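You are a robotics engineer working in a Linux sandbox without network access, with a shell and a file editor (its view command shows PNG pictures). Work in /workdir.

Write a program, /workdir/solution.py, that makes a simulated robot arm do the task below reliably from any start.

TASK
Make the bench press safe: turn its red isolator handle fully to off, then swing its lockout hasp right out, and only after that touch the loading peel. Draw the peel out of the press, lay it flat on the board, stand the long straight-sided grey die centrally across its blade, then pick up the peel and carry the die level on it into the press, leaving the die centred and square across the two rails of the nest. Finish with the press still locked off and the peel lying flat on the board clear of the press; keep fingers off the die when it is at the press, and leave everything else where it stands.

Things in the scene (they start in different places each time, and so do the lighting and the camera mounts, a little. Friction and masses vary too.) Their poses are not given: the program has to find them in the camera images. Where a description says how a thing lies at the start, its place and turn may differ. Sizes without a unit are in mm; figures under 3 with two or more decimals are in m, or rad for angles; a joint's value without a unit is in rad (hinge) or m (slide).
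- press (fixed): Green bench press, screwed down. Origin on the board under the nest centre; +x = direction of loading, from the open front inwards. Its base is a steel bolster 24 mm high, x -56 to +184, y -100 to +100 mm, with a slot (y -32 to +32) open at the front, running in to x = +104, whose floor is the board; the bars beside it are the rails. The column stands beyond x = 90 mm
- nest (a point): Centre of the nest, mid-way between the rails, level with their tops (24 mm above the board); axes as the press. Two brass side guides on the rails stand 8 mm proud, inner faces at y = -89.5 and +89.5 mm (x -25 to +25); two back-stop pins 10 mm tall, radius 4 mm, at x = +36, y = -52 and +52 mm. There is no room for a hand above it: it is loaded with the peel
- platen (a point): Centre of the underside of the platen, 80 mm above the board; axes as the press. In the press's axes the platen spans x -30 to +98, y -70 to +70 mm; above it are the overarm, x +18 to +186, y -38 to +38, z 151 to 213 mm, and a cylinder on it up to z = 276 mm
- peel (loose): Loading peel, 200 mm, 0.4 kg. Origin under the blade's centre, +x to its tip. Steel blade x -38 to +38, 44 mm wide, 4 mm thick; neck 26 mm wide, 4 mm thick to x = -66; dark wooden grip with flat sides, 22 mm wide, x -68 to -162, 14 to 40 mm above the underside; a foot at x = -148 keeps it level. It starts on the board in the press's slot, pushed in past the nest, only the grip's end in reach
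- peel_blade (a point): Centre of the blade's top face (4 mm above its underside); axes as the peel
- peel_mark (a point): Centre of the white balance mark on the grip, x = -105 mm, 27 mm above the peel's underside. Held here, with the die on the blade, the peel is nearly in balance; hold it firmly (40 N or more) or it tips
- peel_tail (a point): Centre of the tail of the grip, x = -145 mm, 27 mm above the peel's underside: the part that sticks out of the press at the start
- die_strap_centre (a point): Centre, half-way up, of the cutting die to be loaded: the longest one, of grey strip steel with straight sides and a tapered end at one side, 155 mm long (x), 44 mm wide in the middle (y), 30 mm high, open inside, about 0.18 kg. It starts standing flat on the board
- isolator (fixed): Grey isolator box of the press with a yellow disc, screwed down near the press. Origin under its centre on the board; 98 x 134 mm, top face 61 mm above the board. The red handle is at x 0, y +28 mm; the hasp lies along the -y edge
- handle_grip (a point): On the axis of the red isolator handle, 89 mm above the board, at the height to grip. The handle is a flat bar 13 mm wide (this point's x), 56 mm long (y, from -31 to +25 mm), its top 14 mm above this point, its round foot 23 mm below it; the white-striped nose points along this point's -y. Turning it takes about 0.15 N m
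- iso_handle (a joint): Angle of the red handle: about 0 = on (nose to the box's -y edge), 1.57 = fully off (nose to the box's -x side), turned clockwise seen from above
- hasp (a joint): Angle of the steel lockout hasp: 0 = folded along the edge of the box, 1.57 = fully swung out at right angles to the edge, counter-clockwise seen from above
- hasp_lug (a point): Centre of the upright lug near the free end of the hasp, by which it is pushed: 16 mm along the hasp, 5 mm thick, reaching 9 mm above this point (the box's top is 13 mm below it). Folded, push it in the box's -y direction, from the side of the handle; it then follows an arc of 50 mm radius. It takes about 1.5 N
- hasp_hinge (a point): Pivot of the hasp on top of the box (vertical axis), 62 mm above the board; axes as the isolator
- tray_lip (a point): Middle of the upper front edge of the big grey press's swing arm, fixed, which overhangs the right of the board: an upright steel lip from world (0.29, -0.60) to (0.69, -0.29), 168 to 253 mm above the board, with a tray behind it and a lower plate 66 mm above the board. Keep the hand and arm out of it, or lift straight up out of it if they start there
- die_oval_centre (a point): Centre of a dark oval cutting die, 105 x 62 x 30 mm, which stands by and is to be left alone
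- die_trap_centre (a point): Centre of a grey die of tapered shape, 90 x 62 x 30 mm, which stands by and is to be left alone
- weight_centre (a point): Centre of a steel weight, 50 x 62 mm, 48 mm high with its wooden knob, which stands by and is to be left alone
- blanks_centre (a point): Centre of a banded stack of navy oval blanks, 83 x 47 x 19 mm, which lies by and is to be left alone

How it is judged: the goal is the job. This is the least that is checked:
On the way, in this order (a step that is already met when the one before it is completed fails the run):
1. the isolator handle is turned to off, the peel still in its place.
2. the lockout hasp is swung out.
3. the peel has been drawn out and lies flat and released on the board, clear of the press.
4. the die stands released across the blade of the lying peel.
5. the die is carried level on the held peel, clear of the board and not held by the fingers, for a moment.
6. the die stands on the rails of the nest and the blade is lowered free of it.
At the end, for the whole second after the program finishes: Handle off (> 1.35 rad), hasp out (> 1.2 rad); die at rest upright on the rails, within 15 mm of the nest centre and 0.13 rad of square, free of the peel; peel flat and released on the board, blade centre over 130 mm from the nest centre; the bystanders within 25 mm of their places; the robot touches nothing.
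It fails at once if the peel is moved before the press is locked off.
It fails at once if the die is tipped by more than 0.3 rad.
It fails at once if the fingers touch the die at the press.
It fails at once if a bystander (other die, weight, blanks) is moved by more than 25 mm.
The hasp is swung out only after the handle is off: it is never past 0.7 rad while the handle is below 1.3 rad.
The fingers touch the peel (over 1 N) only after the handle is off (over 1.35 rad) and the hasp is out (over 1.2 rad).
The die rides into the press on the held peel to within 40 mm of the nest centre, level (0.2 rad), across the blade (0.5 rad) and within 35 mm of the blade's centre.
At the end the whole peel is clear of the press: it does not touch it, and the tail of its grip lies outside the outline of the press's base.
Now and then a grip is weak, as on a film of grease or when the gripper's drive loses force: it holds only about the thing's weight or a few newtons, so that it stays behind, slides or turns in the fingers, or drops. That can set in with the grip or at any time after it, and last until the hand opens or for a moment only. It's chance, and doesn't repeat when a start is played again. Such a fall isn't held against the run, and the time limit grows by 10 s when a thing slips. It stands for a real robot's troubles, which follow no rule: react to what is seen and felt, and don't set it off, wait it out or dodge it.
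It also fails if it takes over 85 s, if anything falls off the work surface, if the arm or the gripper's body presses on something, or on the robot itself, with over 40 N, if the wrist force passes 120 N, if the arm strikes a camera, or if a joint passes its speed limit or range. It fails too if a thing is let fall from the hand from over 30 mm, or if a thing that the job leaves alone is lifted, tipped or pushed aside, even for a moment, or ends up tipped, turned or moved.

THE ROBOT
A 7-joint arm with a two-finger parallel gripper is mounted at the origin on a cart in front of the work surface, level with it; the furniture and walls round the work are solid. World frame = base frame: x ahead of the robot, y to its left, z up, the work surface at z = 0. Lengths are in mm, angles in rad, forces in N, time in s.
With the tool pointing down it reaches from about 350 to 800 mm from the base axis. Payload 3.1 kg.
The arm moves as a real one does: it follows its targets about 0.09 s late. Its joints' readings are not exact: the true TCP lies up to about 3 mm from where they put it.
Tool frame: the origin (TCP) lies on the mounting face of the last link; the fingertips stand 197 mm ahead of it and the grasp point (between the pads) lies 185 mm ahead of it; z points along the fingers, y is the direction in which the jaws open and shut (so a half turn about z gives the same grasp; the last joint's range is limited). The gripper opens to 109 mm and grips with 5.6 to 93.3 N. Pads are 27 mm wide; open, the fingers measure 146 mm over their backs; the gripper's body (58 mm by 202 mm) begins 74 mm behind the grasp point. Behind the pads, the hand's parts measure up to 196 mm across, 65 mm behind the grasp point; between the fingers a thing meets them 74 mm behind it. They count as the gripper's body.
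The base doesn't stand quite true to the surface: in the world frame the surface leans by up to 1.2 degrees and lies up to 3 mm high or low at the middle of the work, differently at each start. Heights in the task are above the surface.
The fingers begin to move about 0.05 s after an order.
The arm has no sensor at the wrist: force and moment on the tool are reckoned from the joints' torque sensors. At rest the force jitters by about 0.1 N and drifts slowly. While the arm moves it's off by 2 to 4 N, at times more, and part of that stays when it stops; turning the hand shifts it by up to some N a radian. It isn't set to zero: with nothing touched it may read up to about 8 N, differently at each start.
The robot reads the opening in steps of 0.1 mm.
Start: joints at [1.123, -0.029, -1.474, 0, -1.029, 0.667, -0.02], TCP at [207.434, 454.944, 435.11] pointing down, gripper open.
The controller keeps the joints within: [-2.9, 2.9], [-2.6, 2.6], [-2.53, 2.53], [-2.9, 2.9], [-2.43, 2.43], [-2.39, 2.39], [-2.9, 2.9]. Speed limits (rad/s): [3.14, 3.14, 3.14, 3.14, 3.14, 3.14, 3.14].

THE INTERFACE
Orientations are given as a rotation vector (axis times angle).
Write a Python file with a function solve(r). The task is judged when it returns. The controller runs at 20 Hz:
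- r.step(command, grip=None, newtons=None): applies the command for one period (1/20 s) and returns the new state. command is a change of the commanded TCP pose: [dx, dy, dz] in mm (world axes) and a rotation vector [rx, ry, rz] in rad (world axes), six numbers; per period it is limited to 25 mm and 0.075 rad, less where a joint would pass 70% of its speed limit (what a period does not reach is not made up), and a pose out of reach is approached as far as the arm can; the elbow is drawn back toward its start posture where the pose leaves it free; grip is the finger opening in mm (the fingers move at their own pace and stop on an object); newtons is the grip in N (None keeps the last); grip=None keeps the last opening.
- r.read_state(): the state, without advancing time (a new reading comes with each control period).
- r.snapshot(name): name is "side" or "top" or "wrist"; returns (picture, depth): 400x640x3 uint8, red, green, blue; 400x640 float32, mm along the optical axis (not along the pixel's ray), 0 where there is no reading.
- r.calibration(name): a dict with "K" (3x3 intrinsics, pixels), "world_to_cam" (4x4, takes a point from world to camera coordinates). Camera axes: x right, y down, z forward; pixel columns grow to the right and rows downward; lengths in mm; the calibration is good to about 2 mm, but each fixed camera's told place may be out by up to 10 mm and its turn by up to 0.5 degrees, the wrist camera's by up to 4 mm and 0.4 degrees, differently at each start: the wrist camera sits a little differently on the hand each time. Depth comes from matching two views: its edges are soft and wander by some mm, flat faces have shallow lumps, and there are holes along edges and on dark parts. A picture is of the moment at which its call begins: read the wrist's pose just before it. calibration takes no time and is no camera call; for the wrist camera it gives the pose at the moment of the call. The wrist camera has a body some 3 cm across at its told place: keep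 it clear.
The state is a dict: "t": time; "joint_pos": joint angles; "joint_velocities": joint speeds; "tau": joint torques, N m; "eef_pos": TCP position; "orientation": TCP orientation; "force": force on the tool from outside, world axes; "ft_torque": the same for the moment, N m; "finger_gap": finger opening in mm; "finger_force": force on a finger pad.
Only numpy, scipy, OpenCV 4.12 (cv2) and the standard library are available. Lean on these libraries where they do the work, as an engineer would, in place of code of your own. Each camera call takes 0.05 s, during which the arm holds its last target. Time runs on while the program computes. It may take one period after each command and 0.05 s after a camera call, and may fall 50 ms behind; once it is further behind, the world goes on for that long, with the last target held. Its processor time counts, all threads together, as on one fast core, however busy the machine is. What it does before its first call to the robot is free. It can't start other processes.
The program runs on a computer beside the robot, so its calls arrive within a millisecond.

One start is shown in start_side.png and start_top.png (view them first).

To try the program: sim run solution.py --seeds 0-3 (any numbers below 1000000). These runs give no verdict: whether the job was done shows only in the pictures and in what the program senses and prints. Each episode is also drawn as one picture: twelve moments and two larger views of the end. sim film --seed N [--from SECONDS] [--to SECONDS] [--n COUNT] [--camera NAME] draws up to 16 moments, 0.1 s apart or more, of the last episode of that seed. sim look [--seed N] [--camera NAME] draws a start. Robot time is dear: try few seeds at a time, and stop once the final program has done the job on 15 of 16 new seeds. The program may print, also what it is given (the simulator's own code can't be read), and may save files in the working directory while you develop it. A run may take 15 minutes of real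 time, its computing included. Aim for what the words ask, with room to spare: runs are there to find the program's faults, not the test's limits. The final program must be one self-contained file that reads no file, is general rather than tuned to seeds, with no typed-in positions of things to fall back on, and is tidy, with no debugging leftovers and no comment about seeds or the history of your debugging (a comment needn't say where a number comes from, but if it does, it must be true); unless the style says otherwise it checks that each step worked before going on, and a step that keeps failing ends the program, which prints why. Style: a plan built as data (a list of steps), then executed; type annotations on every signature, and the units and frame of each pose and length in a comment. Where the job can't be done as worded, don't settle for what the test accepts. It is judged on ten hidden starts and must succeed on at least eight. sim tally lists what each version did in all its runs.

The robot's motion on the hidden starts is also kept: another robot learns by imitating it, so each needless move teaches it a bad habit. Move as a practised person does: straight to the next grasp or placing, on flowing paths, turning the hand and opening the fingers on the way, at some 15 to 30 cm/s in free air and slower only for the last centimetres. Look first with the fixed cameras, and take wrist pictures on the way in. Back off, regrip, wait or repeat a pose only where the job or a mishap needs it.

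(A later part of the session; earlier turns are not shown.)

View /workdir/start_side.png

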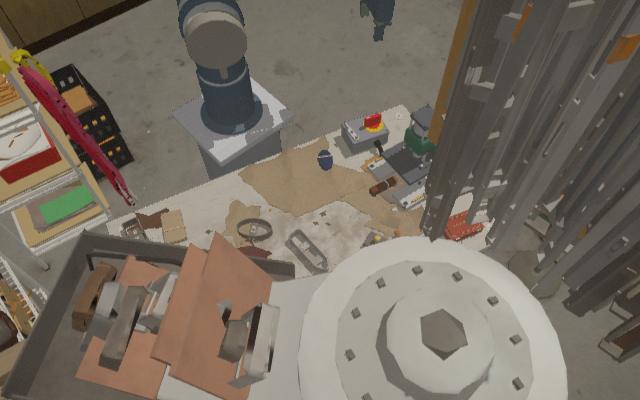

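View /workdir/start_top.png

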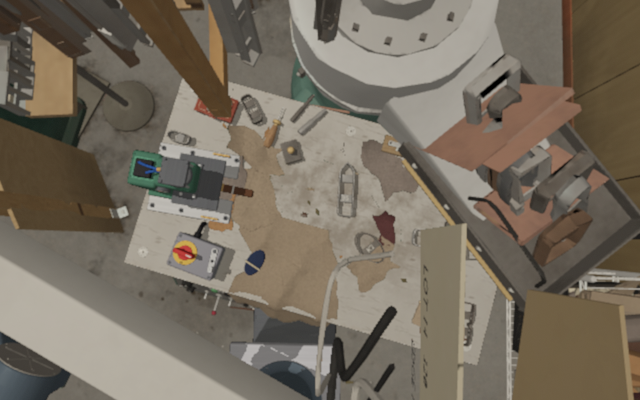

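```bash
cd /workdir; cat > solution.py <<'E'
"""Lock off a bench press, then load a cutting die into it with the peel.

Units are mm, rad, N and s throughout.

Frames
  world  the robot's base frame.
  board  the world frame, tilted and raised so that z = 0 is the work surface.
  tool   z along the fingers, y across the jaws; the wrist camera sits on its -x side.
  Press, isolator, peel and die each have the frame that the task gives them.

A "pose" is planar, (x mm, y mm, yaw rad), and in the board frame unless noted; a "height" is
mm above the board. The hand's pose is that of its grasp point, with yaw towards the camera.
"""
from collections import deque
from collections.abc import Callable, Sequence
from dataclasses import dataclass
from typing import Any

import cv2
import numpy as np
from scipy.optimize import least_squares
from scipy.spatial import cKDTree
from scipy.spatial.transform import Rotation

Array = np.ndarray
Vector = Sequence[float] | Array
cv2.setNumThreads(1)


def rectangle(x0: float, x1: float, half_width: float) -> Array:
    """Corners (mm) of a rectangle that lies along its frame's x axis."""
    return np.array([(x0, -half_width), (x1, -half_width), (x1, half_width), (x0, half_width)])


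def mirrored(half: Sequence[Vector]) -> Array:
    """Closed outline (mm) from its y > 0 half."""
    return np.vstack([half, np.array(half)[::-1] * (1, -1)])


# ---- The robot ----
PERIOD = 0.05                                  # s
START_TCP = (207.434, 454.944, 435.11)         # mm, world: the controller's first target
GRASP_POINT = 185.0                            # mm, tool z
FINGERTIP = 12.0                               # mm beyond the grasp point
FINGER_THICKNESS, PAD_HALF_WIDTH = 18.5, 13.5  # mm, tool y and tool x
PAD_SIDE_X, PAD_ROOT_Z = -12.8, 150.5          # mm, tool: two pad faces as the camera sees them
CAMERA_REACH = 93.0                            # mm from the tool axis to the camera's far side
HAND_OUTLINE = np.array([(29, 101), (29, -101), (-29, 101), (-29, -101),
                         (CAMERA_REACH, 30), (CAMERA_REACH, -30)])  # mm, hand pose frame
REACH = (310.0, 800.0)                         # mm from the base axis: where things can lie
WRIST_RANGE = 2.7                              # rad, usable travel of the last joint each way
FAST, CARRY, NEAR, GENTLE, CREEP = 270.0, 170.0, 130.0, 70.0, 22.0  # mm/s
TURN_RATE = 1.35                               # rad/s

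# ---- The things: outlines in mm in their own frames, heights in mm above their undersides ----
BOX_OUTLINE, BOX_TOP = rectangle(-49, 49, 67), 61.0
HANDLE_AXIS = (0.0, 28.0)                      # mm, isolator frame
HANDLE_GRIP, HANDLE_TOP, HANDLE_WIDTH = 90.0, 103.0, 13.0
HASP_HINGE = (32.5, -48.0)                     # mm, isolator frame
HASP_LUG = (49.5, 7.0)                         # mm from the hinge: along the hasp, to its left
LUG_TOP, LUG_THICKNESS = 83.0, 5.0
END_STOP = 1.57                                # rad: handle fully off, hasp fully out

BOLSTER_OUTLINE, RAIL_TOP = rectangle(-56, 184, 100), 24.0
PLATEN_OUTLINE, PLATEN_TOP = rectangle(-30, 98, 70), 96.0
OVERARM_FRONT, OVERARM_MIDDLE = 18.0, 102.0    # mm, press x

GRIP_OUTLINE, GRIP_TOP, GRIP_WIDTH = rectangle(-162, -68, 11), 40.0, 22.0
PEEL_MARK, PEEL_TAIL = -105.0, -147.0          # mm, peel x: where the fingers take it
PEEL_GRASP, BLADE_TOP = 25.0, 4.0
PEEL_SHAPE = [rectangle(-38, 38, 22), rectangle(-162, -38, 13)]
PEEL_FINGER_ROOM = [rectangle(-162, -90, 40)]
DIE_ROOM = [rectangle(-22, 22, 78), rectangle(-48, 48, 14)]  # peel frame: die, fingers on it

DIE_OUTLINE = mirrored([(-76.3, 14), (-74, 19), (-69, 20.8), (40, 20.8), (58, 15), (76.3, 2)])
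DIE_WEBS = (-28.0, 26.0)                       # mm, die x: its two cross plates
DIE_TOP, DIE_WIDTH, DIE_GRASP = 30.0, 44.0, 18.0
OVAL_OUTLINE = mirrored([(-51.5 * np.cos(a), 30 * np.sin(a)) for a in np.linspace(0.13, 3.01, 12)])
TRAP_OUTLINE = mirrored([(-44, 22), (-36, 30), (38, 21), (44, 14)])
TRAY_LIP = np.array([(290.0, -600.0), (690.0, -290.0)])  # mm, world: as the task gives it

# ---- The job: blade centre along the press's x axis, and heights of the things' undersides ----
BLADE_PAST_DIE, BLADE_OUT, BLADE_CLEAR = -68.0, -102.0, -156.0  # mm
FINGERS_OFF = 130.0                            # mm from the nest centre: no fingers on the die
PEEL_SKIM, PEEL_CARRY, DIE_CARRY = 6.0, 34.0, 58.0  # mm
CELL = 3.0                                     # mm, cell of the plan-view maps
TRIES = 4                                      # per step


class Mishap(Exception):
    """A step went wrong; the plan goes on from the step `resume`, or tries this one again."""

    def __init__(self, why: str, resume: str | None = None) -> None:
        super().__init__(why)
        self.resume = resume


def require(condition: bool, why: str, resume: str | None = None) -> None:
    if not condition:
        raise Mishap(why, resume)


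# ======================================== Plane geometry ========================================

def wrap(angle: float, period: float = 2 * np.pi) -> float:
    return (angle + period / 2) % period - period / 2


def turning(yaw: float) -> Array:
    return np.array([[np.cos(yaw), -np.sin(yaw)], [np.sin(yaw), np.cos(yaw)]])


def from_frame(pose: Vector, points: Array) -> Array:
    """Points (mm) given in the frame of `pose`, in the frame that `pose` is given in."""
    return points @ turning(pose[2]).T + pose[:2]


def into_frame(pose: Vector, points: Array) -> Array:
    """The inverse of from_frame."""
    return (points - pose[:2]) @ turning(pose[2])


def compose(pose: Vector, local: Vector) -> Array:
    """The pose that is `local` in the frame of `pose`."""
    return np.append(from_frame(pose, np.array(local[:2], float)), pose[2] + local[2])


def relative(pose: Vector, other: Vector) -> Array:
    """`other` in the frame of `pose`."""
    return np.append(into_frame(pose, np.array(other[:2], float)), wrap(other[2] - pose[2]))


def inverse(pose: Vector) -> Array:
    return relative(pose, np.zeros(3))


def transform(matrix: Array, points: Array) -> Array:
    """3-D points (mm) through a 4x4 transform."""
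    return points @ matrix[:3, :3].T + matrix[:3, 3]


def along_outlines(outlines: Sequence[Array], spacing: float) -> Array:
    """Points about `spacing` mm apart along closed outlines."""
    return np.vstack([np.linspace(a, b, int(np.linalg.norm(b - a) / spacing) + 1, endpoint=False)
                      for outline in outlines for a, b in zip(outline, np.roll(outline, -1, 0))])


def outline_distance(outline: Array, points: Array) -> Array:
    """Distance (mm) of each point from a closed outline."""
    sides = np.roll(outline, -1, 0) - outline
    offsets = points[:, None] - outline
    share = np.clip((offsets * sides).sum(2) / (sides ** 2).sum(1), 0, 1)
    return np.sqrt(((offsets - share[..., None] * sides) ** 2).sum(2).min(1))


def long_axis(points: Array) -> float:
    """Direction (rad, up to a half turn) in which plane points spread most."""
    x, y = np.linalg.eigh(np.cov(points.T))[1][:, 1]
    return float(np.arctan2(y, x))


def fit_outline(outline: Array, points: Array, starts: Sequence[Array]) -> tuple[Array, float]:
    """Pose that lays an outline on board points, and the share of the points that it explains."""
    points = points[::len(points) // 160 + 1]
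    unit = np.array([1, 1, 0.02])  # mm, mm, rad: about equal movements of an outline

    def misfit(move: Array, start: Array) -> Array:
        distance = outline_distance(outline, into_frame(start + move * unit, points))
        return np.append(distance, 0.05 * move)  # what the points leave free stays at the start

    start = min(starts, key=lambda s: np.minimum(misfit(np.zeros(3), s), 5).sum())
    move = np.zeros(3)
    for scale in (5.0, 1.2):
        move = least_squares(misfit, move, args=(start,), loss="cauchy", f_scale=scale,
                             ftol=1e-3, max_nfev=12).x
    return start + move * unit, float(np.mean(misfit(move, start)[:-3] < 3))


def fit_board(points: Array, noise: float) -> Array:
    """World-to-board transform from world points on or above the board, `noise` mm rough."""
    design = np.c_[points[:, :2], np.ones(len(points))]
    plane = np.array([0, 0, np.percentile(points[:, 2], 25)])
    for scale in noise * np.geomspace(6, 1, 10):
        above = points[:, 2] - design @ plane
        weight = 1 / (1 + (above / np.where(above > 0, scale, 3 * scale)) ** 2)
        plane = np.linalg.lstsq(design * weight[:, None], points[:, 2] * weight, rcond=None)[0]
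    matrix = np.eye(4)
    matrix[:3, :3] = Rotation.from_rotvec([-plane[1], plane[0], 0]).as_matrix()
    matrix[2, 3] = -plane[2]
    return matrix


class Grid:
    """A plan-view map of a part of the board: rows run along x, columns along y."""

    def __init__(self, centre: Vector, half_size: Vector) -> None:
        half = np.round(np.array(half_size) / CELL).astype(int)
        self.shape = tuple(2 * half + 1)
        self.corner = np.array(centre[:2], float) - half * CELL  # mm, board

    def points(self) -> Array:
        return self.corner + np.moveaxis(np.indices(self.shape), 0, -1) * CELL

    def cells(self, points: Array) -> Array:
        return np.round((points - self.corner) / CELL).astype(np.int32)

    def fill(self, image: Array, outline: Array) -> None:
        cv2.fillPoly(image, [self.cells(outline)[:, ::-1].copy()], 1)


# ========================================== Perception ==========================================

def grown(mask: Array, pixels: int) -> Array:
    return cv2.dilate(mask.astype(np.uint8), np.ones((2 * pixels + 1,) * 2, np.uint8)) > 0


def best_blob(mask: Array, votes: Array) -> Array:
    """The connected part of `mask` that holds the most `votes` pixels (empty if none does)."""
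    labels = cv2.connectedComponents(mask.astype(np.uint8))[1]
    counts = np.bincount(labels[mask & votes], minlength=1)
    return (labels == counts.argmax()) & mask


class View:
    """A colour and depth picture with a 3-D point (mm) for each pixel; NaN where there is none."""

    def __init__(self, rgb: Array, depth: Array, intrinsics: Array, camera: Array) -> None:
        self.rgb, self.intrinsics = rgb, intrinsics
        self.depth = cv2.medianBlur(depth, 3)
        self.depth[self.depth <= 0] = np.nan
        self.camera = camera  # 4x4, camera to world at first and to board once levelled
        self.xyz = np.empty(0)

    def points(self, camera: Array, stride: int = 1) -> Array:
        """The pixels' points in the frame in which the camera has the 4x4 pose `camera`."""
        rays = (camera[:3, :3] @ np.linalg.inv(self.intrinsics)).astype(np.float32)
        rows, columns = (np.arange(0, n, stride, dtype=np.float32) for n in self.depth.shape)
        depth = self.depth[::stride, ::stride]
        return np.dstack([(a * columns + (b * rows + c)[:, None]) * depth + np.float32(origin)
                          for (a, b, c), origin in zip(rays, camera[:3, 3])])

    def low_points(self) -> Array:
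        """A sample of the world points that may be the board."""
        points = self.points(self.camera, 7).reshape(-1, 3)
        radius = np.hypot(points[:, 0], points[:, 1])
        return points[(abs(points[:, 2]) < 25) & (radius > REACH[0]) & (radius < REACH[1])]

    def level(self, world_to_board: Array) -> None:
        self.camera = world_to_board @ self.camera
        self.xyz = self.points(self.camera)

    @property
    def height(self) -> Array:
        return self.xyz[..., 2]

    def within(self, pose: Vector, outline: Array, margin: float, low: float, high: float) -> Array:
        """Mask of the pixels between two heights and within `margin` of an outline's bounds."""
        mask = (self.height > low) & (self.height < high)
        local = into_frame(pose, self.xyz[mask][:, :2])
        mask[mask] = ((local > outline.min(0) - margin) & (local < outline.max(0) + margin)).all(1)
        return mask

    def border(self, face: Array, low: float) -> Array:
        """Board points where a top face ends in a drop to below `low`, not where it is hidden."""
        whole = cv2.morphologyEx(face.astype(np.uint8), cv2.MORPH_CLOSE, np.ones((5, 5), np.uint8))
        return self.xyz[face & grown(whole == 0, 1) & grown(self.height < low, 3)][:, :2]

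    def plan_view(self, image: Array, grid: Grid, height: float) -> Array:
        """An image of this view, resampled on a level grid."""
        points = np.dstack([grid.points(), np.full(grid.shape, height)])
        pixels = transform(np.linalg.inv(self.camera), points) @ self.intrinsics.T
        return cv2.remap(image.astype(np.float32), (pixels[..., :2] / pixels[..., 2:])
                         .astype(np.float32), None, cv2.INTER_LINEAR)

    def detail(self, image: Array, fine: float, coarse: float) -> Array:
        """An image band-passed between two sizes (mm), using only the pixels near the board."""
        low = (self.height > -30) & (self.height < 55)
        weights, values = low.astype(np.float32), np.where(low, image, 0).astype(np.float32)
        pixel = np.median(self.depth[::8, ::8][low[::8, ::8]]) / self.intrinsics[0, 0]  # mm

        def blur(layer: Array, size: float) -> Array:
            return cv2.GaussianBlur(layer, (0, 0), size / pixel)

        sharp, soft = (blur(values, s) / (blur(weights, s) + 1e-3) for s in (fine, coarse))
        return (sharp - soft) * (blur(weights, 4.4) > 0.85)

    def brightness(self) -> Array:
        return np.log(cv2.cvtColor(self.rgb, cv2.COLOR_RGB2GRAY).astype(np.float32) + 10)

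    def thin_walls(self, grid: Grid) -> Array:
        """Plan view of the evidence, in depth and in colour, for thin upright walls."""
        grey = self.brightness()
        lines = 30 * np.minimum(abs(grey - cv2.medianBlur(grey, 5)), 0.15)
        ridges = np.clip(self.detail(self.height, 2.4, 7.3), -3, 3)
        return self.plan_view(ridges + self.detail(lines, 2.0, 7.3), grid, 19.0)

    def colours(self) -> Array:
        """The red, green and blue layers."""
        return np.moveaxis(self.rgb, 2, 0).astype(np.float32)


class DieFilter:
    """Matched filters for a thin-walled die in a plan view, one for each of its yaws."""

    def __init__(self, outline: Array, webs: Sequence[float], yaws: Array) -> None:
        self.outline, self.yaws, self.kernels = outline, yaws, []
        grid = Grid((0, 0), [outline.max() + 18] * 2)
        for yaw in yaws:
            points = into_frame((0, 0, yaw), grid.points().reshape(-1, 2))
            image = np.clip(1.25 - outline_distance(outline, points) / CELL, 0, 1)
            for x in webs:
                image = np.maximum(image, 0.43 * (abs(points - (x, 0)) < (11, 21)).all(1))
            image = image.reshape(grid.shape).astype(np.float32)
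            kernel = cv2.GaussianBlur(image, (0, 0), 1.0) - cv2.GaussianBlur(image, (0, 0), 2.8)
            self.kernels.append(kernel / np.linalg.norm(kernel))

    def search(self, image: Array, grid: Grid, yaw: float = 0.0,
               spread: float = np.pi) -> tuple[Array, float]:
        """The best pose, either way round within `spread` of `yaw`, and its score."""
        best = (np.zeros(3), -np.inf)
        for angle, kernel in zip(self.yaws, self.kernels):
            if abs(wrap(angle - yaw, np.pi)) <= spread:
                _, score, _, (column, row) = cv2.minMaxLoc(
                    cv2.filter2D(image, -1, kernel, borderType=cv2.BORDER_CONSTANT))
                if score > best[1]:
                    best = (np.append(grid.corner + np.array([row, column]) * CELL, angle), score)
        return best


FULL_TURN = np.linspace(0, 2 * np.pi, 60, endpoint=False)
DIE_FILTER = DieFilter(DIE_OUTLINE, DIE_WEBS, FULL_TURN)
OTHER_DIE_FILTERS = [DieFilter(OVAL_OUTLINE, (0,), FULL_TURN[:30]),
                     DieFilter(TRAP_OUTLINE, (0,), FULL_TURN[::2])]
DIE_SAMPLES = along_outlines([DIE_OUTLINE], 5.0)


def camera_error(points: Array, gap: float) -> Array:
    """How far (mm, tool frame) the wrist camera misplaces things, from its points on the fingers."""
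    points, error = points[(points[..., 2] > 120) & (points[..., 2] < 200)], np.zeros(3)
    for _ in range(3):
        x, y, z = (points - error).T
        out = abs(y) - gap / 2
        side = (z > 160) & (z < 188) & (out > 3) & (out < 12) & (x < -7)
        inner = (z > 128) & (z < 145) & (out > 3) & (out < 15) & (abs(x + 5.5) < 5.5)
        root = (z > 143) & (z < 157) & (out > 2) & (out < 7) & (abs(x + 7) < 3.5)
        faces = x[side], y[inner & (y > 0)], y[inner & (y < 0)], z[root]
        if min(map(len, faces)) < 15:
            break
        side_x, left_y, right_y, root_z = map(np.median, faces)
        error += side_x - PAD_SIDE_X, (left_y + right_y) / 2, root_z - PAD_ROOT_Z
    return np.clip(error, -5, 5)


def spot_isolator(top: View) -> Array:
    """Rough pose of the isolator: the raised box under a red handle and a yellow disc."""
    red, green, blue = top.colours()
    raised = (top.height > BOX_TOP - 16) & (top.height < HANDLE_TOP + 20)
    box = best_blob(raised, (red > 2 * green) & (red > 2 * blue) & (top.height > BOX_TOP))
    disc = box & (red + green > 3.4 * blue)
    require(disc.sum() > 60, "the top camera does not show the isolator")
    points = top.xyz[box][:, :2]
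    centre, size, degrees = cv2.minAreaRect(points)
    axis = np.median(top.xyz[disc][:, :2], 0)
    yaw = np.radians(degrees) + (np.pi / 2 if size[0] > size[1] else 0)
    if into_frame((*centre, yaw), axis)[1] < 0:
        yaw += np.pi
    return compose((*axis, wrap(yaw)), (-HANDLE_AXIS[0], -HANDLE_AXIS[1], 0))


def spot_press(top: View) -> Array:
    """Rough pose of the press: a tall green overarm with the platen before it."""
    red, green, blue = top.colours()
    tall = (top.height > 140) & (top.height < 300)
    overarm = best_blob(grown(tall, 2), tall & (green > 1.3 * red) & (green > 1.1 * blue)) & tall
    require(overarm.sum() > 300, "the top camera does not show the press")
    points = top.xyz[overarm][:, :2]
    middle = np.append(points.mean(0), long_axis(points))
    platen = top.within(middle, rectangle(-140, 140, 80), 0, PLATEN_TOP - 12, PLATEN_TOP + 12)
    require(platen.sum() > 200, "the top camera does not show the platen")
    if into_frame(middle, top.xyz[platen][:, :2])[:, 0].mean() > 0:
        middle[2] = wrap(middle[2] + np.pi)
    starts = [compose(middle, (shift - OVERARM_MIDDLE, 0, 0)) for shift in range(-20, 21, 10)]
    return fit_outline(PLATEN_OUTLINE, top.border(platen, PLATEN_TOP - 12), starts)[0]


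def spot_peel(top: View, press: Array) -> Array:
    """Rough pose of the peel, from the end of its brown grip in front of the press's slot."""
    red, green, _ = top.colours()
    grip = top.within(press, rectangle(-200, -30, 32), 0, 18, 55) & (red > 1.35 * green)
    require(grip.sum() > 25, "the top camera does not show the peel")
    x, y = into_frame(press, top.xyz[best_blob(grown(grip, 1), grip) & grip][:, :2]).T
    return compose(press, (np.percentile(x, 2) - GRIP_OUTLINE[:, 0].min(), np.median(y), 0))


def wall_map(top: View, side: View, grid: Grid) -> Array:
    """Both fixed cameras' evidence for thin walls, lined up by the board's own markings."""
    marks = [v.plan_view(v.detail(v.brightness(), 3.0, 12.0), grid, 2.0) for v in (top, side)]
    reach = 14  # cells by which the two cameras may disagree
    scores = cv2.matchTemplate(marks[1], marks[0][reach:-reach, reach:-reach], cv2.TM_CCORR)
    column, row = cv2.minMaxLoc(scores)[3]
    return top.thin_walls(grid) + np.roll(side.thin_walls(grid), (reach - row, reach - column), (0, 1))


def clutter_map(top: View, walls: Array, grid: Grid) -> Array:
    """Plan-view mask of the bystanders: solid things, the navy blanks and the other dies."""
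    red, _, blue = top.colours()
    low = np.where(top.height < 70, top.height, 0)
    solid = cv2.GaussianBlur(low, (0, 0), 1.5) > 17
    navy = (blue > 1.35 * red) & (top.height < 40)
    clutter = grown(top.plan_view(solid | navy, grid, 20.0) > 0.5, 1).astype(np.uint8)
    for die_filter in OTHER_DIE_FILTERS:
        pose, score = die_filter.search(walls, grid)
        if score > 28:
            grid.fill(clutter, from_frame(pose, die_filter.outline))
            walls = walls * ~grown(clutter, 2)
    return clutter


def find_top_face(view: View, outline: Array, height: float, guess: Array, name: str) -> Array:
    """Pose of a flat top face of known outline and height, near `guess`."""
    face = view.within(guess, outline, 30, height - 4.5, height + 4.5)
    border = view.border(best_blob(face, face), height - 4.5)
    require(len(border) > 60, f"the wrist camera does not show the {name}")
    pose, share = fit_outline(outline, border, [guess])
    require(share > 0.6, f"the {name} does not look as it should")
    return pose


def handle_angle(view: View, box: Array) -> float:
    """Angle (rad) of the isolator's handle: 0 is on."""
    axis = compose(box, (*HANDLE_AXIS, 0))
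    bar = view.within(axis, rectangle(-36, 36, 36), 0, HANDLE_TOP - 4, HANDLE_TOP + 5)
    require(bar.sum() > 120, "the wrist camera does not show the handle")
    along = long_axis(into_frame(axis, view.xyz[bar][:, :2]))
    return np.pi / 4 + wrap(np.pi / 4 - along, np.pi)


def hasp_frame(box: Array, angle: float) -> Array:
    """Pose of the hasp's hinge, with x along the hasp."""
    return compose(box, (*HASP_HINGE, np.pi + angle))


def hasp_angle(view: View, box: Array) -> float:
    """Angle (rad) of the hasp, from where its lug stands: 0 is folded."""
    halfway = hasp_frame(box, np.pi / 4)
    mask = view.within(halfway, rectangle(5, 62, 58), 0, LUG_TOP - 11, LUG_TOP + 4)
    x, y = into_frame(halfway, view.xyz[mask][:, :2]).T
    on_arc = abs(np.hypot(x, y) - np.hypot(*HASP_LUG)) < 11
    require(on_arc.sum() > 15, "the wrist camera does not show the hasp's lug")
    return float(np.pi / 4 + np.median(np.arctan2(y, x)[on_arc]) - np.arctan2(*HASP_LUG[::-1]))


def find_peel(view: View, guess: Array, lift: float = 0.0) -> Array:
    """Pose of the peel, lying level `lift` mm above the board, from the top of its grip."""
    height = GRIP_TOP + lift
    face = view.within(guess, GRIP_OUTLINE, 70, height - 4.5, height + 4.5).astype(np.uint8)
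    solid = cv2.morphologyEx(cv2.medianBlur(face, 5), cv2.MORPH_OPEN, np.ones((9, 9), np.uint8)) > 0
    red, green, _ = view.colours()
    face = grown(best_blob(solid, red > 1.2 * green), 1) & (face > 0)
    require(face.sum() > 300, "the peel's grip is not to be seen level at its height")
    border, points = view.border(face, height - 4.5), view.xyz[face][:, :2]
    require(len(border) > 30, "the peel's grip is hidden")
    starts = []
    for yaw in (guess[2], guess[2] + wrap(long_axis(points) - guess[2], np.pi)):
        middle = np.append(points.mean(0), yaw)
        x = into_frame(middle, points)[:, 0]
        starts += [compose(middle, (x.min() - GRIP_OUTLINE[:, 0].min(), 0, 0)),
                   compose(middle, (x.max() - GRIP_OUTLINE[:, 0].max(), 0, 0))]
    pose, share = fit_outline(GRIP_OUTLINE, border, starts)
    require(share > 0.7, "the peel's grip does not look as it should")
    return pose


def fit_die(rim: Array, start: Array) -> tuple[Array, float, float]:
    """The die's pose from 3-D rim points, the height of its underside and the share of it seen."""
    rim = rim[outline_distance(DIE_OUTLINE, into_frame(start, rim[:, :2])) < 9]
    if len(rim) < 30:
        return start, 0.0, 0.0
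    pose = fit_outline(DIE_OUTLINE, rim[:, :2], [start])[0]
    samples = from_frame(pose, DIE_SAMPLES)
    patches = [p for p in cKDTree(rim[:, :2]).query_ball_point(samples, 3.0) if p]
    tops = [rim[patch, 2].max() for patch in patches] or [DIE_TOP]
    return pose, float(np.percentile(tops, 70)) - DIE_TOP, len(patches) / len(samples)


def find_die(view: View, guess: Array, lift: float, least_seen: float,
             wide: bool = False) -> tuple[Array, float] | None:
    """Pose and underside height of the die, expected `lift` mm up near `guess`, if it is there."""
    half = 210 if wide else 120
    grid = Grid(guess, (half, half))
    rim = view.xyz[view.within(np.append(guess[:2], 0), rectangle(-half, half, half), 0,
                               lift + 18, lift + DIE_TOP + 5)]
    rim = rim[::len(rim) // 6000 + 1]
    image = np.zeros(grid.shape, np.float32)
    image[tuple(np.clip(grid.cells(rim[:, :2]), 0, grid.shape[0] - 1).T)] = 1
    start = DIE_FILTER.search(image, grid, guess[2], np.pi if wide else 0.22)[0]
    pose, underside, seen = fit_die(rim, start)
    return (pose, underside) if seen >= least_seen else None


def find_die_on_rails(view: View, press: Array, guess: Array) -> Array | None:
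    """Pose of the die if it stands on the rails, from its front wall below the platen's edge."""
    wall = view.within(press, rectangle(-90, 30, 82), 0, RAIL_TOP + 12, RAIL_TOP + DIE_TOP + 4)
    wall &= ~grown(view.height > RAIL_TOP + DIE_TOP + 12, 2)
    wall &= ~view.within(press, rectangle(-200, 30, 20), 0, 0, 100)
    rim = view.xyz[wall]
    x, y = into_frame(press, rim[:, :2]).T
    straight = abs(y) < 42
    if min(np.sum(straight & (y > 0)), np.sum(straight & (y < 0))) < 12:
        return None
    _, offset, yaw = relative(press, guess)
    start = (np.percentile(x[straight], 25) + DIE_WIDTH / 2, offset, np.sign(yaw) * np.pi / 2)
    pose, _, seen = fit_die(rim, compose(press, start))
    return pose if seen > 0.15 else None


# ============================================ Motion ============================================

class Arm:
    """Runs queued moves of the hand as one smoothed path, and watches force and grip meanwhile.

    A path sample is (x, y, z mm of the grasp point, yaw, tilt about x, tilt about y rad), world.
    """
    SMOOTHING = np.hanning(9)[1:-1] / np.hanning(9).sum()
    DOWN = Rotation.from_rotvec([0, np.pi, 0])  # the tool pointing down at yaw 0

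    def __init__(self, robot: Any) -> None:
        self.robot, self.state = robot, robot.read_state()
        self.world_to_board = np.eye(4)
        self.board_points: list[Array] = []  # mm, world
        self.camera_error = np.zeros(3)      # mm, tool
        self.sent = self.measured()          # the controller's present target
        self.sent[:3], self.sent[4:] = np.subtract(START_TCP, (0, 0, GRASP_POINT)), 0
        self.recent = deque([self.sent] * len(self.SMOOTHING), len(self.SMOOTHING))
        self.queue: deque[Array] = deque()
        self.opening, self.newtons = None, None
        self.holding: float | None = None    # mm, finger gap on the thing being carried
        self.rest_force = self.state["force"].copy()  # N, world: the reading with nothing touched
        self.force_limit = 25.0              # N

    def tool_pose(self, sample: Array) -> tuple[Array, Rotation]:
        """TCP position (mm) and orientation, world, of a path sample."""
        turn = Rotation.from_rotvec([*sample[4:], 0]) * Rotation.from_euler("z", sample[3]) * self.DOWN
        return sample[:3] - turn.apply([0, 0, GRASP_POINT]), turn

    def measured(self) -> Array:
        """The hand as the joints read it, as a path sample."""
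        axes = Rotation.from_rotvec(self.state["orientation"]).as_matrix()
        point = self.state["eef_pos"] + GRASP_POINT * axes[:, 2]
        yaw = self.wrist_yaw(point, np.arctan2(-axes[1, 0], -axes[0, 0]))
        return np.array([*point, yaw, axes[1, 2], -axes[0, 2]])

    @staticmethod
    def wrist_yaw(point: Vector, yaw: float) -> float:
        """`yaw`, give or take whole turns, as the last joint reaches it with the hand at `point`."""
        bearing = np.arctan2(point[1], point[0])
        return bearing + wrap(yaw - bearing)

    def on_board(self, sample: Array) -> tuple[Array, float]:
        x, y, z = transform(self.world_to_board, sample[:3])
        return np.array([x, y, sample[3]]), z

    def now(self) -> tuple[Array, float]:
        """Pose and height at which the hand is."""
        return self.on_board(self.measured())

    def goal(self) -> tuple[Array, float]:
        """Pose and height at which the queued moves end."""
        return self.on_board((self.queue or self.recent)[-1])

    def go(self, pose: Vector, height: float, speed: float) -> None:
        """Queue a straight move of the hand."""
        to_world = np.linalg.inv(self.world_to_board)
        point = transform(to_world, np.array([pose[0], pose[1], height]))
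        start = (self.queue or self.recent)[-1]
        end = np.array([*point, self.wrist_yaw(point, pose[2]), -to_world[1, 2], to_world[0, 2]])
        seconds = max(np.linalg.norm(end[:3] - start[:3]) / speed, abs(end[3] - start[3]) / TURN_RATE)
        self.queue.extend(np.linspace(start, end, max(1, int(np.ceil(seconds / PERIOD - 0.2))) + 1)[1:])

    def rise(self, height: float, speed: float = FAST) -> None:
        """Queue a move straight up, unless the hand will be that high already."""
        pose, present = self.goal()
        if present < height - 2:
            self.go(pose, height, speed)

    def advance(self) -> Array:
        """The next sample of the smoothed path."""
        self.recent.append(self.queue.popleft() if self.queue else self.recent[-1])
        return self.SMOOTHING @ np.array(self.recent)

    def send(self, sample: Array) -> None:
        """Command one period towards `sample`, no further than the controller follows in full."""
        move = sample - self.sent
        swing = wrap(np.arctan2(sample[1], sample[0]) - np.arctan2(self.sent[1], self.sent[0]))
        excess = max(1, np.linalg.norm(move[:3]) / 21, np.linalg.norm(move[3:]) / 0.074,
                     abs(move[3] - swing) / 0.1)
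        sample = self.sent + move / excess
        (here, turn), (there, new_turn) = self.tool_pose(self.sent), self.tool_pose(sample)
        command = np.r_[there - here, (new_turn * turn.inv()).as_rotvec()]
        self.state, self.sent = self.robot.step(command, self.opening, self.newtons), sample

    def tick(self, sample: Array | None = None) -> None:
        self.send(self.advance() if sample is None else sample)
        push = np.linalg.norm(self.state["force"] - self.rest_force)
        require(push < self.force_limit, f"the hand met {push:.0f} N")
        require(self.holding is None or self.state["finger_gap"] > self.holding - 4,
                "the fingers lost what they held")

    def run(self, leave: int = 0) -> None:
        while len(self.queue) > leave:
            self.tick()

    def settle(self) -> None:
        """Finish the queued moves and let the arm catch up."""
        self.run()
        for _ in self.SMOOTHING:
            self.tick()

    def halt(self) -> None:
        """Drop the queued moves and stay where the hand is."""
        stop = self.measured()
        stop[4:] = self.sent[4:]
        self.queue.clear()
        self.recent.extend([stop] * len(self.SMOOTHING))

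    def touch_down(self, pose: Vector, height: float) -> None:
        """Lower the hand until what it holds, expected to land at hand `height`, is felt to land."""
        self.go(pose, height + 6, NEAR)
        self.go(pose, height - 3, CREEP)
        self.queue.extend([self.queue[-1]] * len(self.SMOOTHING))
        lifts = deque([self.state["force"][2]] * 4, 4)  # N, upwards
        while self.queue:
            self.tick()
            lift = self.state["force"][2]
            if lift - lifts[0] > 5 and self.now()[1] < height + 12:
                self.halt()
            lifts.append(lift)

    def open(self, gap: float) -> None:
        """Set the fingers moving to `gap` mm; the hand goes on meanwhile."""
        self.opening, self.holding = gap, None

    def release(self, gap: float) -> None:
        """Open to `gap` mm, and wait until the pads are off the thing."""
        free = min(gap - 2, self.state["finger_gap"] + 5)
        self.open(gap)
        for _ in range(12):
            self.send(self.advance())
            if self.state["finger_gap"] > free:
                break

    def grasp(self, width: float, newtons: float, name: str) -> None:
        """Finish the queued moves and close on a thing `width` mm wide."""
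        self.run()
        for _ in self.SMOOTHING[2:]:
            self.tick()
        self.opening, self.newtons = 0.0, newtons
        for count in range(20):
            before = self.state["finger_gap"]
            self.tick()
            if count > 2 and abs(self.state["finger_gap"] - before) < 0.4:
                break
        gap = self.state["finger_gap"]
        require(abs(gap - width) < 3.5, f"the fingers closed to {gap:.1f} mm on the {name}")
        self.holding = gap

    def picture(self, name: str) -> View:
        """A camera's view, still in the world frame."""
        calibration = self.robot.calibration(name)
        camera = np.linalg.inv(calibration["world_to_cam"])
        return View(*self.robot.snapshot(name), calibration["K"], camera)

    def wrist_picture(self) -> tuple[View, Array]:
        """The wrist camera's view, still in the world frame, and its points (mm) in the tool frame."""
        self.state, tool = self.robot.read_state(), np.eye(4)
        tool[:3, :3] = Rotation.from_rotvec(self.state["orientation"]).as_matrix()
        tool[:3, 3] = self.state["eef_pos"]
        view = self.picture("wrist")
        view.camera[:3, 3] -= tool[:3, :3] @ self.camera_error
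        return view, view.points(np.linalg.inv(tool) @ view.camera)

    def calibrate(self) -> None:
        self.camera_error += camera_error(self.wrist_picture()[1], self.state["finger_gap"])

    def look(self, survey: bool = False) -> View:
        """Run the queued moves and take a wrist picture, without the hand, as the last one ends.

        The picture takes a period, so the command before it covers two. With `survey` it also
        improves the estimate of the board's plane.
        """
        self.run(leave=2)
        self.tick((self.advance() + self.advance()) / 2)
        view, points = self.wrist_picture()
        hand = (points[..., 2] < GRASP_POINT + FINGERTIP + 3) & (points[..., 0] > -36)
        hand &= (points[..., 0] > -PAD_HALF_WIDTH - 3) | (points[..., 2] < 135)
        view.depth[grown(hand, 4)] = np.nan
        if survey:
            self.board_points.append(view.low_points())
            self.world_to_board = fit_board(np.vstack(self.board_points), 1.0)
        view.level(self.world_to_board)
        return view


# =========================================== The job ============================================

@dataclass
class Job:
    """The arm and what is known of the scene."""
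    arm: Arm
    isolator: Array                # poses
    press: Array
    peel: Array
    die: Array
    grid: Grid                     # the plan view that `clutter` is drawn on
    clutter: Array
    handle: float = 0.0            # rad
    hasp: float = 0.0              # rad
    die_lift: float = 0.0          # mm, height of the standing die's underside
    hold: Array | None = None      # the hand's pose in the frame of the peel, while it holds it
    way_back: tuple[Array, float] | None = None  # hand pose and height where a load may be put down

    def move_peel(self, peel: Array, lift: float, speed: float) -> None:
        """Queue a move of the held peel to a pose, with its underside `lift` mm up."""
        self.arm.go(compose(peel, self.hold), PEEL_GRASP + lift, speed)

    def held_peel(self) -> tuple[Array, float]:
        """Pose and underside height that the peel has now, if it has not slipped."""
        hand, height = self.arm.now()
        return compose(hand, inverse(self.hold)), height - PEEL_GRASP

    def in_press(self, x: float) -> Array:
        """The pose at `x` mm on the press's axis."""
        return compose(self.press, (x, 0, 0))


def survey(arm: Arm) -> Job:
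    """Find everything roughly with the fixed cameras."""
    arm.calibrate()
    top, side = arm.picture("top"), arm.picture("side")
    for view in (top, side):
        view.level(fit_board(view.low_points(), 3.0))
        radius = np.hypot(view.xyz[..., 0], view.xyz[..., 1])
        view.xyz[(radius < REACH[0] - 80) | (radius > REACH[1] + 40)] = np.nan
    isolator, press = spot_isolator(top), spot_press(top)
    grid = Grid((REACH[1] / 2 + 100, 0), (REACH[1] / 2 - 100, 450))
    walls, fixed = wall_map(top, side, grid), np.zeros(grid.shape, np.uint8)
    grid.fill(fixed, from_frame(press, rectangle(-125, 184, 100)))
    grid.fill(fixed, from_frame(isolator, BOX_OUTLINE))
    walls *= ~grown(fixed, 4)
    die, score = DIE_FILTER.search(walls, grid)
    require(score > 25, "the fixed cameras do not show the die")
    own = np.zeros(grid.shape, np.uint8)
    grid.fill(own, from_frame(die, DIE_OUTLINE))
    clutter = clutter_map(top, walls * ~grown(own, 2), grid) * ~grown(fixed | own, 4)
    return Job(arm, isolator, press, spot_peel(top, press), die, grid, clutter)


def come_over(arm: Arm, pose: Array, height: float, sink: float, survey: bool = False) -> View:
    """Fly to `height` over a pose, start down by `sink` mm, and take a picture on the way."""
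    arm.go(pose, height, FAST)
    arm.go(pose, height - sink, NEAR)
    return arm.look(survey)


def come_down(arm: Arm, pose: Array, top: float, height: float) -> None:
    """Line up while the fingertips are still above a thing's `top`, then go down to `height`."""
    arm.go(pose, min(top + FINGERTIP + 12, arm.goal()[1]), NEAR)
    arm.go(pose, height, NEAR)


def handle_grip(job: Job, angle: float) -> Array:
    return compose(job.isolator, (*HANDLE_AXIS, np.pi / 2 - angle))


def turn_handle(job: Job) -> None:
    arm = job.arm
    arm.open(44)
    view = come_over(arm, handle_grip(job, job.handle), 170, 20, survey=True)
    seen = find_top_face(view, BOX_OUTLINE, BOX_TOP, job.isolator, "isolator")
    shift = np.append((compose(seen, (*HANDLE_AXIS, 0)) - handle_grip(job, 0))[:2], 0)
    for pose in (job.press, job.peel, job.die):  # the top camera is out by as much for these
        pose += shift
    job.grid.corner += shift[:2]
    job.isolator, job.handle = seen, handle_angle(view, seen)
    come_down(arm, handle_grip(job, job.handle), HANDLE_TOP, HANDLE_GRIP)
    arm.force_limit = 60
    arm.grasp(HANDLE_WIDTH, 22, "handle")
    arm.go(handle_grip(job, END_STOP + 0.04), HANDLE_GRIP, NEAR)
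    arm.settle()
    arm.release(30)


def check_handle(job: Job) -> None:
    job.arm.rise(HANDLE_TOP + 32, CARRY)
    view = job.arm.look(survey=True)
    job.handle = handle_angle(view, job.isolator)
    require(job.handle > END_STOP - 0.12, f"the handle stands at {job.handle:.2f} rad")
    job.isolator = find_top_face(view, BOX_OUTLINE, BOX_TOP, job.isolator, "isolator")
    job.hasp = hasp_angle(view, job.isolator)


def lug_grip(job: Job, angle: float) -> Array:
    return compose(hasp_frame(job.isolator, angle), (*HASP_LUG, -np.pi))


def swing_hasp(job: Job) -> None:
    arm, height = job.arm, LUG_TOP + 2
    arm.open(30)
    arm.go(lug_grip(job, job.hasp), LUG_TOP + 38, FAST)
    arm.go(lug_grip(job, job.hasp), height, NEAR)
    arm.grasp(LUG_THICKNESS, 9, "hasp's lug")
    arm.holding, arm.force_limit = None, 40
    end = END_STOP + 0.03
    for angle in np.linspace(job.hasp, end, int((end - job.hasp) / TURN_RATE / PERIOD) + 2)[1:]:
        arm.go(lug_grip(job, angle), height, FAST)
    arm.settle()
    arm.release(44)


def check_hasp(job: Job) -> None:
    job.arm.rise(LUG_TOP + 42, CARRY)
    job.hasp = hasp_angle(job.arm.look(), job.isolator)
    require(job.hasp > END_STOP - 0.17, f"the hasp stands at {job.hasp:.2f} rad")


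def peel_hold(job: Job) -> Array:
    """Where to take the peel, in its frame: at the mark if the camera then clears the overarm."""
    room = OVERARM_FRONT - 25 - CAMERA_REACH - relative(job.press, job.peel)[0]
    return np.array([np.clip(room, PEEL_TAIL, PEEL_MARK), 0, 0])


def look_at_peel(job: Job) -> View:
    """Come over the peel's grip from behind it, and find the peel."""
    job.arm.open(44)
    view = come_over(job.arm, compose(job.peel, peel_hold(job) - (18, 0, 0)), 105, 20, survey=True)
    job.peel = find_peel(view, job.peel)
    return view


def take_peel(job: Job) -> None:
    hold = peel_hold(job)
    come_down(job.arm, compose(job.peel, hold), GRIP_TOP, PEEL_GRASP)
    job.arm.grasp(GRIP_WIDTH, 80, "peel")
    job.hold = hold


def clearance(job: Job, poses: Array, shape: Sequence[Array], fixtures: bool) -> Array:
    """For each pose, the room (mm) that outlines keep from the loose things and maybe the fixed."""
    taken = job.clutter.copy()
    if job.die_lift == 0:
        job.grid.fill(taken, from_frame(job.die, DIE_OUTLINE))
    job.grid.fill(taken, from_frame(job.isolator, rectangle(-49, 49, 110)))
    if fixtures:
        job.grid.fill(taken, from_frame(job.press, BOLSTER_OUTLINE))
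    room = cv2.distanceTransform(1 - taken, cv2.DIST_L2, 5) * CELL
    x, y = along_outlines(shape, 14.0).T
    cos, sin = np.cos(poses[:, 2:]), np.sin(poses[:, 2:])
    points = np.dstack([poses[:, :1] + cos * x - sin * y, poses[:, 1:2] + sin * x + cos * y])
    cells = np.clip(job.grid.cells(points), 0, np.array(job.grid.shape) - 1)
    return room[cells[..., 0], cells[..., 1]].min(1)


def free_place(job: Job, shape: Sequence[Array]) -> Array:
    """The roomy place for the peel that is nearest to straight out in front of the press."""
    back, aside, yaw = (axis.ravel() for axis in np.meshgrid(
        np.arange(0, 46, 15), np.arange(-90, 91, 15), np.linspace(-0.9, 0.9, 19)))
    places = np.c_[from_frame(job.press, np.c_[BLADE_CLEAR - back, aside]), job.press[2] + yaw]
    room = clearance(job, places, shape, fixtures=True)
    effort = back + abs(aside) + 120 * abs(yaw) + 0.5 * np.maximum(30 - room, 0) ** 2
    require(room[effort.argmin()] > 8, "there is no room on the board for the peel")
    return places[effort.argmin()]


def is_blocked(job: Job, route: Sequence[Array], shape: Sequence[Array]) -> bool:
    """Whether a loose thing stands near the way that outlines take through a list of poses."""
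    poses = np.vstack([np.linspace(a, b, 8) for a, b in zip(route, route[1:])])
    return bool(clearance(job, poses, shape, fixtures=False).min() < 15)


def lay_peel_down(job: Job, shape: Sequence[Array]) -> None:
    """Draw the held peel out, over whatever is in its way, and lay it where `shape` has room."""
    arm, place = job.arm, free_place(job, shape)
    peel = compose(arm.goal()[0], inverse(job.hold))
    depth = relative(job.press, peel)[0]
    mouth = job.in_press(BLADE_OUT) if depth > BLADE_OUT else peel
    peel[2] = mouth[2] + wrap(peel[2] - mouth[2])
    mouth[2] = place[2] + wrap(mouth[2] - place[2])
    over = is_blocked(job, [mouth, place], PEEL_SHAPE + PEEL_FINGER_ROOM)
    lift = PEEL_CARRY + 6 if over else PEEL_SKIM
    arm.rise(PEEL_GRASP + PEEL_SKIM, GENTLE)
    if depth > BLADE_OUT:
        job.move_peel(job.in_press(min(depth, BLADE_PAST_DIE) if over else BLADE_OUT), PEEL_SKIM, CARRY)
    arm.rise(PEEL_GRASP + lift, NEAR)
    view = arm.look()
    expected, height = job.held_peel()
    slip = relative(expected, find_peel(view, expected, height))
    require(np.hypot(*slip[:2]) < 8, "the peel slipped in the fingers")
    job.way_back = (compose(place, job.hold), PEEL_GRASP)
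    job.move_peel(place, lift, CARRY)
    arm.touch_down(*job.way_back)
    let_go(job, 44)


def let_go(job: Job, gap: float) -> None:
    if job.hold is not None:
        job.peel = job.held_peel()[0]
    job.hold = job.way_back = None
    job.arm.release(gap)


def draw_peel(job: Job) -> None:
    view = look_at_peel(job)
    if relative(job.press, job.peel)[0] > 0:
        job.press = find_top_face(view, PLATEN_OUTLINE, PLATEN_TOP, job.press, "platen")
    take_peel(job)
    riding = relative(job.peel, job.die)
    lay_peel_down(job, PEEL_SHAPE + PEEL_FINGER_ROOM + DIE_ROOM)
    if job.die_lift > 0:
        job.die = compose(job.peel, riding)


def check_peel_clear(job: Job) -> None:
    job.arm.rise(100)
    job.peel = find_peel(job.arm.look(survey=True), job.peel)
    depth = relative(job.press, job.peel)[0]
    require(depth < BLADE_CLEAR + 12, f"the peel's blade lies only {-depth:.0f} mm out")


def lip_room(hand: Array) -> float:
    """Room (mm) between the hand at a pose and the tray's lip."""
    x, y = TRAY_LIP[1] - TRAY_LIP[0]
    corners = into_frame((*TRAY_LIP[0], np.arctan2(y, x)), from_frame(hand, HAND_OUTLINE))
    return float(corners[:, 1].min())


def die_place(job: Job) -> Array:
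    """The hand's pose over the middle of the blade, with the jaws along the peel."""
    return min((compose(job.peel, (0, 0, turn)) for turn in (-np.pi / 2, np.pi / 2)),
               key=lambda hand: abs(wrap(hand[2] - np.arctan2(hand[1], hand[0]))))


def die_hold(job: Job, view: View | None) -> Array:
    """Where to take the die, in its frame: near its middle, with room and little turning."""
    others = np.empty((0, 2))
    if view is not None:
        mask = view.within(job.die, DIE_OUTLINE, 35, job.die_lift + 19, 70)
        others = into_frame(job.die, view.xyz[mask][:, :2])
        others = others[(abs(others[:, 1]) > 29) & (abs(others[:, 1]) < 32 + FINGER_THICKNESS)]
    yaws = job.arm.goal()[0][2], job.arm.wrist_yaw(job.peel, die_place(job)[2])

    def effort(hold: Array) -> float:
        hand = compose(job.die, hold)
        yaw = job.arm.wrist_yaw(hand, hand[2])
        strain = abs(yaw - np.arctan2(hand[1], hand[0])) > WRIST_RANGE
        crowding = min(np.sum(abs(others[:, 0] - hold[0]) < PAD_HALF_WIDTH + 4), 50)
        return (abs(hold[0] + 3) + 30 * sum(abs(yaw - other) for other in yaws) + 1000 * strain
                + 3 * crowding + 6 * max(0.0, 14 - lip_room(hand)))

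    return min((np.array([x, 0, turn]) for x in range(-33, 28, 6) for turn in (0, np.pi)), key=effort)


def stand_die(job: Job) -> None:
    arm = job.arm
    arm.open(62)
    over = compose(job.die, die_hold(job, None))
    if lip_room(over) < 40:  # finish turning well away from the lip
        start = arm.goal()[0]
        arm.go((*(0.35 * start[:2] + 0.65 * over[:2]), over[2]), 105, FAST)
    view = come_over(arm, over, 105, 18)
    found = find_die(view, job.die, job.die_lift, 0.55)
    if found is None:
        arm.rise(170)
        arm.settle()
        view = arm.look()
        found = find_die(view, job.die, job.die_lift, 0.45, wide=True)
    require(found is not None, "the wrist camera does not show the die")
    job.die = found[0]
    require(np.linalg.norm(job.die[:2] - job.press[:2]) > FINGERS_OFF,
            "the die is at the press, where fingers may not touch it")
    hold = die_hold(job, view)
    hand, place = compose(job.die, hold), die_place(job)
    if abs(wrap(hand[2] - arm.goal()[0][2])) > 0.4:
        arm.go(hand, 90, FAST)
    come_down(arm, hand, DIE_TOP + job.die_lift + 4, DIE_GRASP + job.die_lift)
    arm.grasp(DIE_WIDTH, 45, "die")

    target = compose(place, (0, 0, hold[2]))
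    job.way_back = (hand, DIE_GRASP + job.die_lift)
    try:
        arm.go(hand, DIE_GRASP + DIE_CARRY, CARRY)
        if lip_room(hand) < 40:
            arm.go((*(0.75 * hand[:2] + 0.25 * place[:2]), hand[2]), DIE_GRASP + DIE_CARRY, FAST)
        arm.go(compose(target, hold), DIE_GRASP + DIE_CARRY, 0.85 * FAST)
        arm.go(compose(target, hold), DIE_GRASP + DIE_CARRY - 14, NEAR)
        view = arm.look()
        job.way_back = (compose(target, hold), DIE_GRASP + BLADE_TOP)
        hand, height = arm.now()
        found = find_die(view, compose(hand, inverse(hold)), height - DIE_GRASP, 0.25)
        sag = 0.0 if found is None else height - DIE_GRASP - found[1]
        arm.touch_down(compose(target, hold), DIE_GRASP + BLADE_TOP + (sag if sag > 4 else 0))
    finally:
        job.die = compose(arm.now()[0], inverse(hold))
    job.die_lift = BLADE_TOP
    let_go(job, 60)


def die_on_blade(job: Job) -> Array:
    """How far the die is from standing centrally across the blade (mm, mm, rad; peel frame)."""
    x, y, yaw = relative(job.peel, job.die)
    return np.array([x, y, wrap(yaw - np.pi / 2, np.pi)])


def check_die_on_blade(job: Job) -> None:
    job.arm.rise(90)
    found = find_die(job.arm.look(), job.die, BLADE_TOP, 0.4)
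    require(found is not None, "the die does not stand on the blade")
    job.die = found[0]
    error = die_on_blade(job)
    require(np.all(abs(error) < (7, 7, 0.08)), f"the die is off the blade's middle by {error.round(2)}")


def load_die(job: Job) -> None:
    arm = job.arm
    view = look_at_peel(job)
    on_rails = find_die_on_rails(view, job.press, job.die)
    if on_rails is not None:
        job.die, job.die_lift = on_rails, RAIL_TOP
    elif job.die_lift < RAIL_TOP:
        found = find_die(view, job.die, BLADE_TOP, 0.4) or find_die(view, job.die, BLADE_TOP, 0.4, True)
        require(found is not None, "the wrist camera does not show the die")
        job.die = found[0]
        at_press = relative(job.press, job.peel)[0] > BLADE_CLEAR + 12
        require(np.all(abs(die_on_blade(job)) < (14, 10, 0.12)), "the die has shifted on the blade",
                DRAW if at_press else STAND)
    take_peel(job)

    start = job.peel
    if job.die_lift == RAIL_TOP:  # slide the blade under it
        start = job.in_press(relative(job.press, job.die)[0])
        job.move_peel(job.peel, PEEL_SKIM, GENTLE)
        job.move_peel(start, PEEL_SKIM, GENTLE)
    riding = relative(start, job.die)
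    square = (0, 0, np.sign(riding[2]) * np.pi / 2)
    x, y, yaw = relative(np.zeros(3), compose(square, inverse(riding)))
    nest = compose(job.press, (x, np.clip(y, -5, 5), np.clip(yaw, -0.07, 0.07)))  # within the slot
    arm.force_limit = 20
    if relative(job.press, start)[0] < BLADE_OUT - 10:
        mouth = compose(nest, (BLADE_OUT - 8, 0, 0))
        start[2] = mouth[2] + wrap(start[2] - mouth[2])
        over = is_blocked(job, [start, mouth], PEEL_SHAPE + DIE_ROOM)
        job.way_back = (compose(start, job.hold), PEEL_GRASP)
        job.move_peel(start, PEEL_CARRY + 4 if over else PEEL_CARRY / 2, GENTLE * 1.3)
        job.move_peel(mouth, PEEL_CARRY + 4 if over else PEEL_CARRY, NEAR)
        job.move_peel(compose(mouth, (22, 0, 0)), PEEL_CARRY + 4 if over else PEEL_CARRY, NEAR)
    else:
        job.move_peel(start, PEEL_CARRY, GENTLE)
        arm.settle()
    try:
        view = arm.look()
        peel, height = job.held_peel()
        found = find_die(view, compose(peel, riding), height + BLADE_TOP, 0.15 if job.way_back is None else 0.4)
        if job.way_back is not None:
            require(found is not None and abs(found[1] - height - BLADE_TOP) < 5
                    and np.hypot(*(relative(peel, found[0]) - riding)[:2]) < 6,
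                    "the peel or the die slipped on the way in")
        job.way_back = None
        job.move_peel(nest, PEEL_CARRY, NEAR)
        job.move_peel(nest, PEEL_SKIM, GENTLE)
        arm.run()
    finally:
        job.die = compose(job.held_peel()[0], riding)
    job.die, job.die_lift = compose(nest, riding), RAIL_TOP


def check_die_in_nest(job: Job) -> None:
    """Start the peel on its way out, until the camera sees in under the platen."""
    job.move_peel(job.in_press(BLADE_PAST_DIE - 4), PEEL_SKIM, NEAR)
    found = find_die_on_rails(job.arm.look(), job.press, job.die)
    require(found is not None, "the die is not to be seen on the rails")
    job.die = found
    x, y, yaw = relative(job.press, found)
    require(np.hypot(x, y) < 9 and abs(wrap(yaw - np.pi / 2, np.pi)) < 0.08,
            f"the die stands at ({x:.0f}, {y:.0f}) mm, {yaw:.2f} rad in the nest")


def park_peel(job: Job) -> None:
    if job.hold is None:
        look_at_peel(job)
        take_peel(job)
    lay_peel_down(job, PEEL_SHAPE + PEEL_FINGER_ROOM)


def recover(job: Job) -> None:
    """After a mishap: stop, put down whatever is still in the hand, and lift clear."""
    arm = job.arm
    arm.halt()
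    gripping = arm.holding is not None and arm.state["finger_gap"] > arm.holding - 4
    arm.holding, arm.force_limit = None, 70
    hand, height = arm.goal()
    if gripping and job.way_back is not None:
        arm.go(job.way_back[0], height, NEAR)
        arm.touch_down(*job.way_back)
    elif gripping and job.hold is not None:
        arm.touch_down(hand, PEEL_GRASP)
    if arm.opening == 0:
        let_go(job, max(arm.state["finger_gap"] + 16, 40))
    arm.rise(min(max(100, height + 45), 135))
    arm.run()


@dataclass(frozen=True)
class Step:
    name: str
    act: Callable[[Job], None]
    check: Callable[[Job], None]  # raises Mishap unless the step has worked


DRAW, STAND = "draw the peel out", "stand the die on the blade"
PLAN = [
    Step("turn the isolator off", turn_handle, check_handle),
    Step("swing the hasp out", swing_hasp, check_hasp),
    Step(DRAW, draw_peel, check_peel_clear),
    Step(STAND, stand_die, check_die_on_blade),
    Step("carry the die into the nest", load_die, check_die_in_nest),
    Step("lay the peel clear of the press", park_peel, check_peel_clear),
]


def execute(plan: Sequence[Step], job: Job) -> None:
    """Do the steps in order; after a mishap try again, until one step has failed TRIES times."""
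    names, failures, index = [step.name for step in plan], [0] * len(plan), 0
    while index < len(plan):
        step = plan[index]
        try:
            job.arm.force_limit = 25
            step.act(job)
            step.check(job)
            index += 1
        except Mishap as mishap:
            print(f"{job.arm.state['t']:.1f} s, {step.name}: {mishap}")
            recover(job)
            failures[index] += 1
            require(failures[index] < TRIES, f"could not {step.name}: {mishap}")
            index = names.index(mishap.resume or step.name)


def solve(r: Any) -> None:
    arm = Arm(r)
    try:
        execute(PLAN, survey(arm))
        print(f"Done after {arm.state['t']:.1f} s.")
    except Mishap as mishap:
        print(f"Stopped: {mishap}")
        arm.halt()
    arm.holding, arm.force_limit = None, np.inf
    arm.settle()
E
cat > t_survey.py <<'E'
import solution as S, pickle, os, time, numpy as np, cv2, sys
np.set_printoptions(precision=2,suppress=True)
class Fake:
    def __init__(s,d): s.d=d
    def read_state(s): return s.d['state']
    def calibration(s,n): return s.d[n][2]
    def snapshot(s,n): return s.d[n][0].copy(),s.d[n][1].copy()
l=[]
for k in range(100):
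    if not os.path.exists(f'data/start{k}.pkl'): continue
    d=pickle.load(open(f'data/start{k}.pkl','rb'));t=time.process_time()
    arm=S.Arm(Fake(d))
    sc=[];o=S.DieFilter.search
    def w(self,*a,**kw):
        r=o(self,*a,**kw);sc.append(round(r[1]));return r
    S.DieFilter.search=w
    try: j=S.survey(arm)
    except S.Mishap as e: print(k,e);continue
    finally: S.DieFilter.search=o
    t=time.process_time()-t;t2=time.process_time()
    sh=S.PEEL_SHAPE+S.PEEL_FINGER_ROOM+S.DIE_ROOM
    pl=S.free_place(j,sh);bl=S.is_blocked(j,[j.in_press(S.BLADE_OUT),pl],S.PEEL_SHAPE+S.PEEL_FINGER_ROOM);t2=time.process_time()-t2
    j.peel0=j.peel;j.peel=pl;arm.go(S.compose(pl,(-147,0,0)),100,200);h=S.die_hold(j,None)
    print(k,f'{t:.2f} {t2:.3f}',j.isolator,j.press,S.relative(j.press,j.peel0)[:2],j.die,sc,S.relative(j.press,pl),S.clearance(j,pl[None],sh,True),bl,h,round(S.lip_room(S.compose(j.die,h))))
    top=arm.picture('top');top.level(S.fit_board(top.low_points(),3.))
    im=top.plan_view(top.rgb[...,::-1],j.grid,20.).astype(np.uint8);im[j.clutter>0]=im[j.clutter>0]//2+np.array([0,0,120],np.uint8)
    im=cv2.resize(im,None,fx=1.6,fy=1.6)
    def dr(p,o,c): cv2.polylines(im,[((S.from_frame(p,o)-j.grid.corner)/3*1.6+.3).round().astype(np.int32)[:,::-1].copy()],True,c)
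    dr(j.isolator,S.BOX_OUTLINE,(255,255,0));dr(j.press,S.BOLSTER_OUTLINE,(255,255,0));dr(j.peel0,S.GRIP_OUTLINE,(0,255,255));dr(j.die,S.DIE_OUTLINE,(0,255,0))
    for q in sh: dr(pl,q,(255,0,0))
    im=im[::-1,::-1].copy();cv2.putText(im,str(k),(5,20),0,.7,(0,255,255),2);l.append(im)
while len(l)%12: l.append(l[0]*0)
for n,i in zip('abcdefg',range(0,len(l),12)): cv2.imwrite(n+'.png',np.vstack([np.hstack(l[a:a+3]) for a in range(i,i+12,3)]))
E
python3 t_survey.py
```

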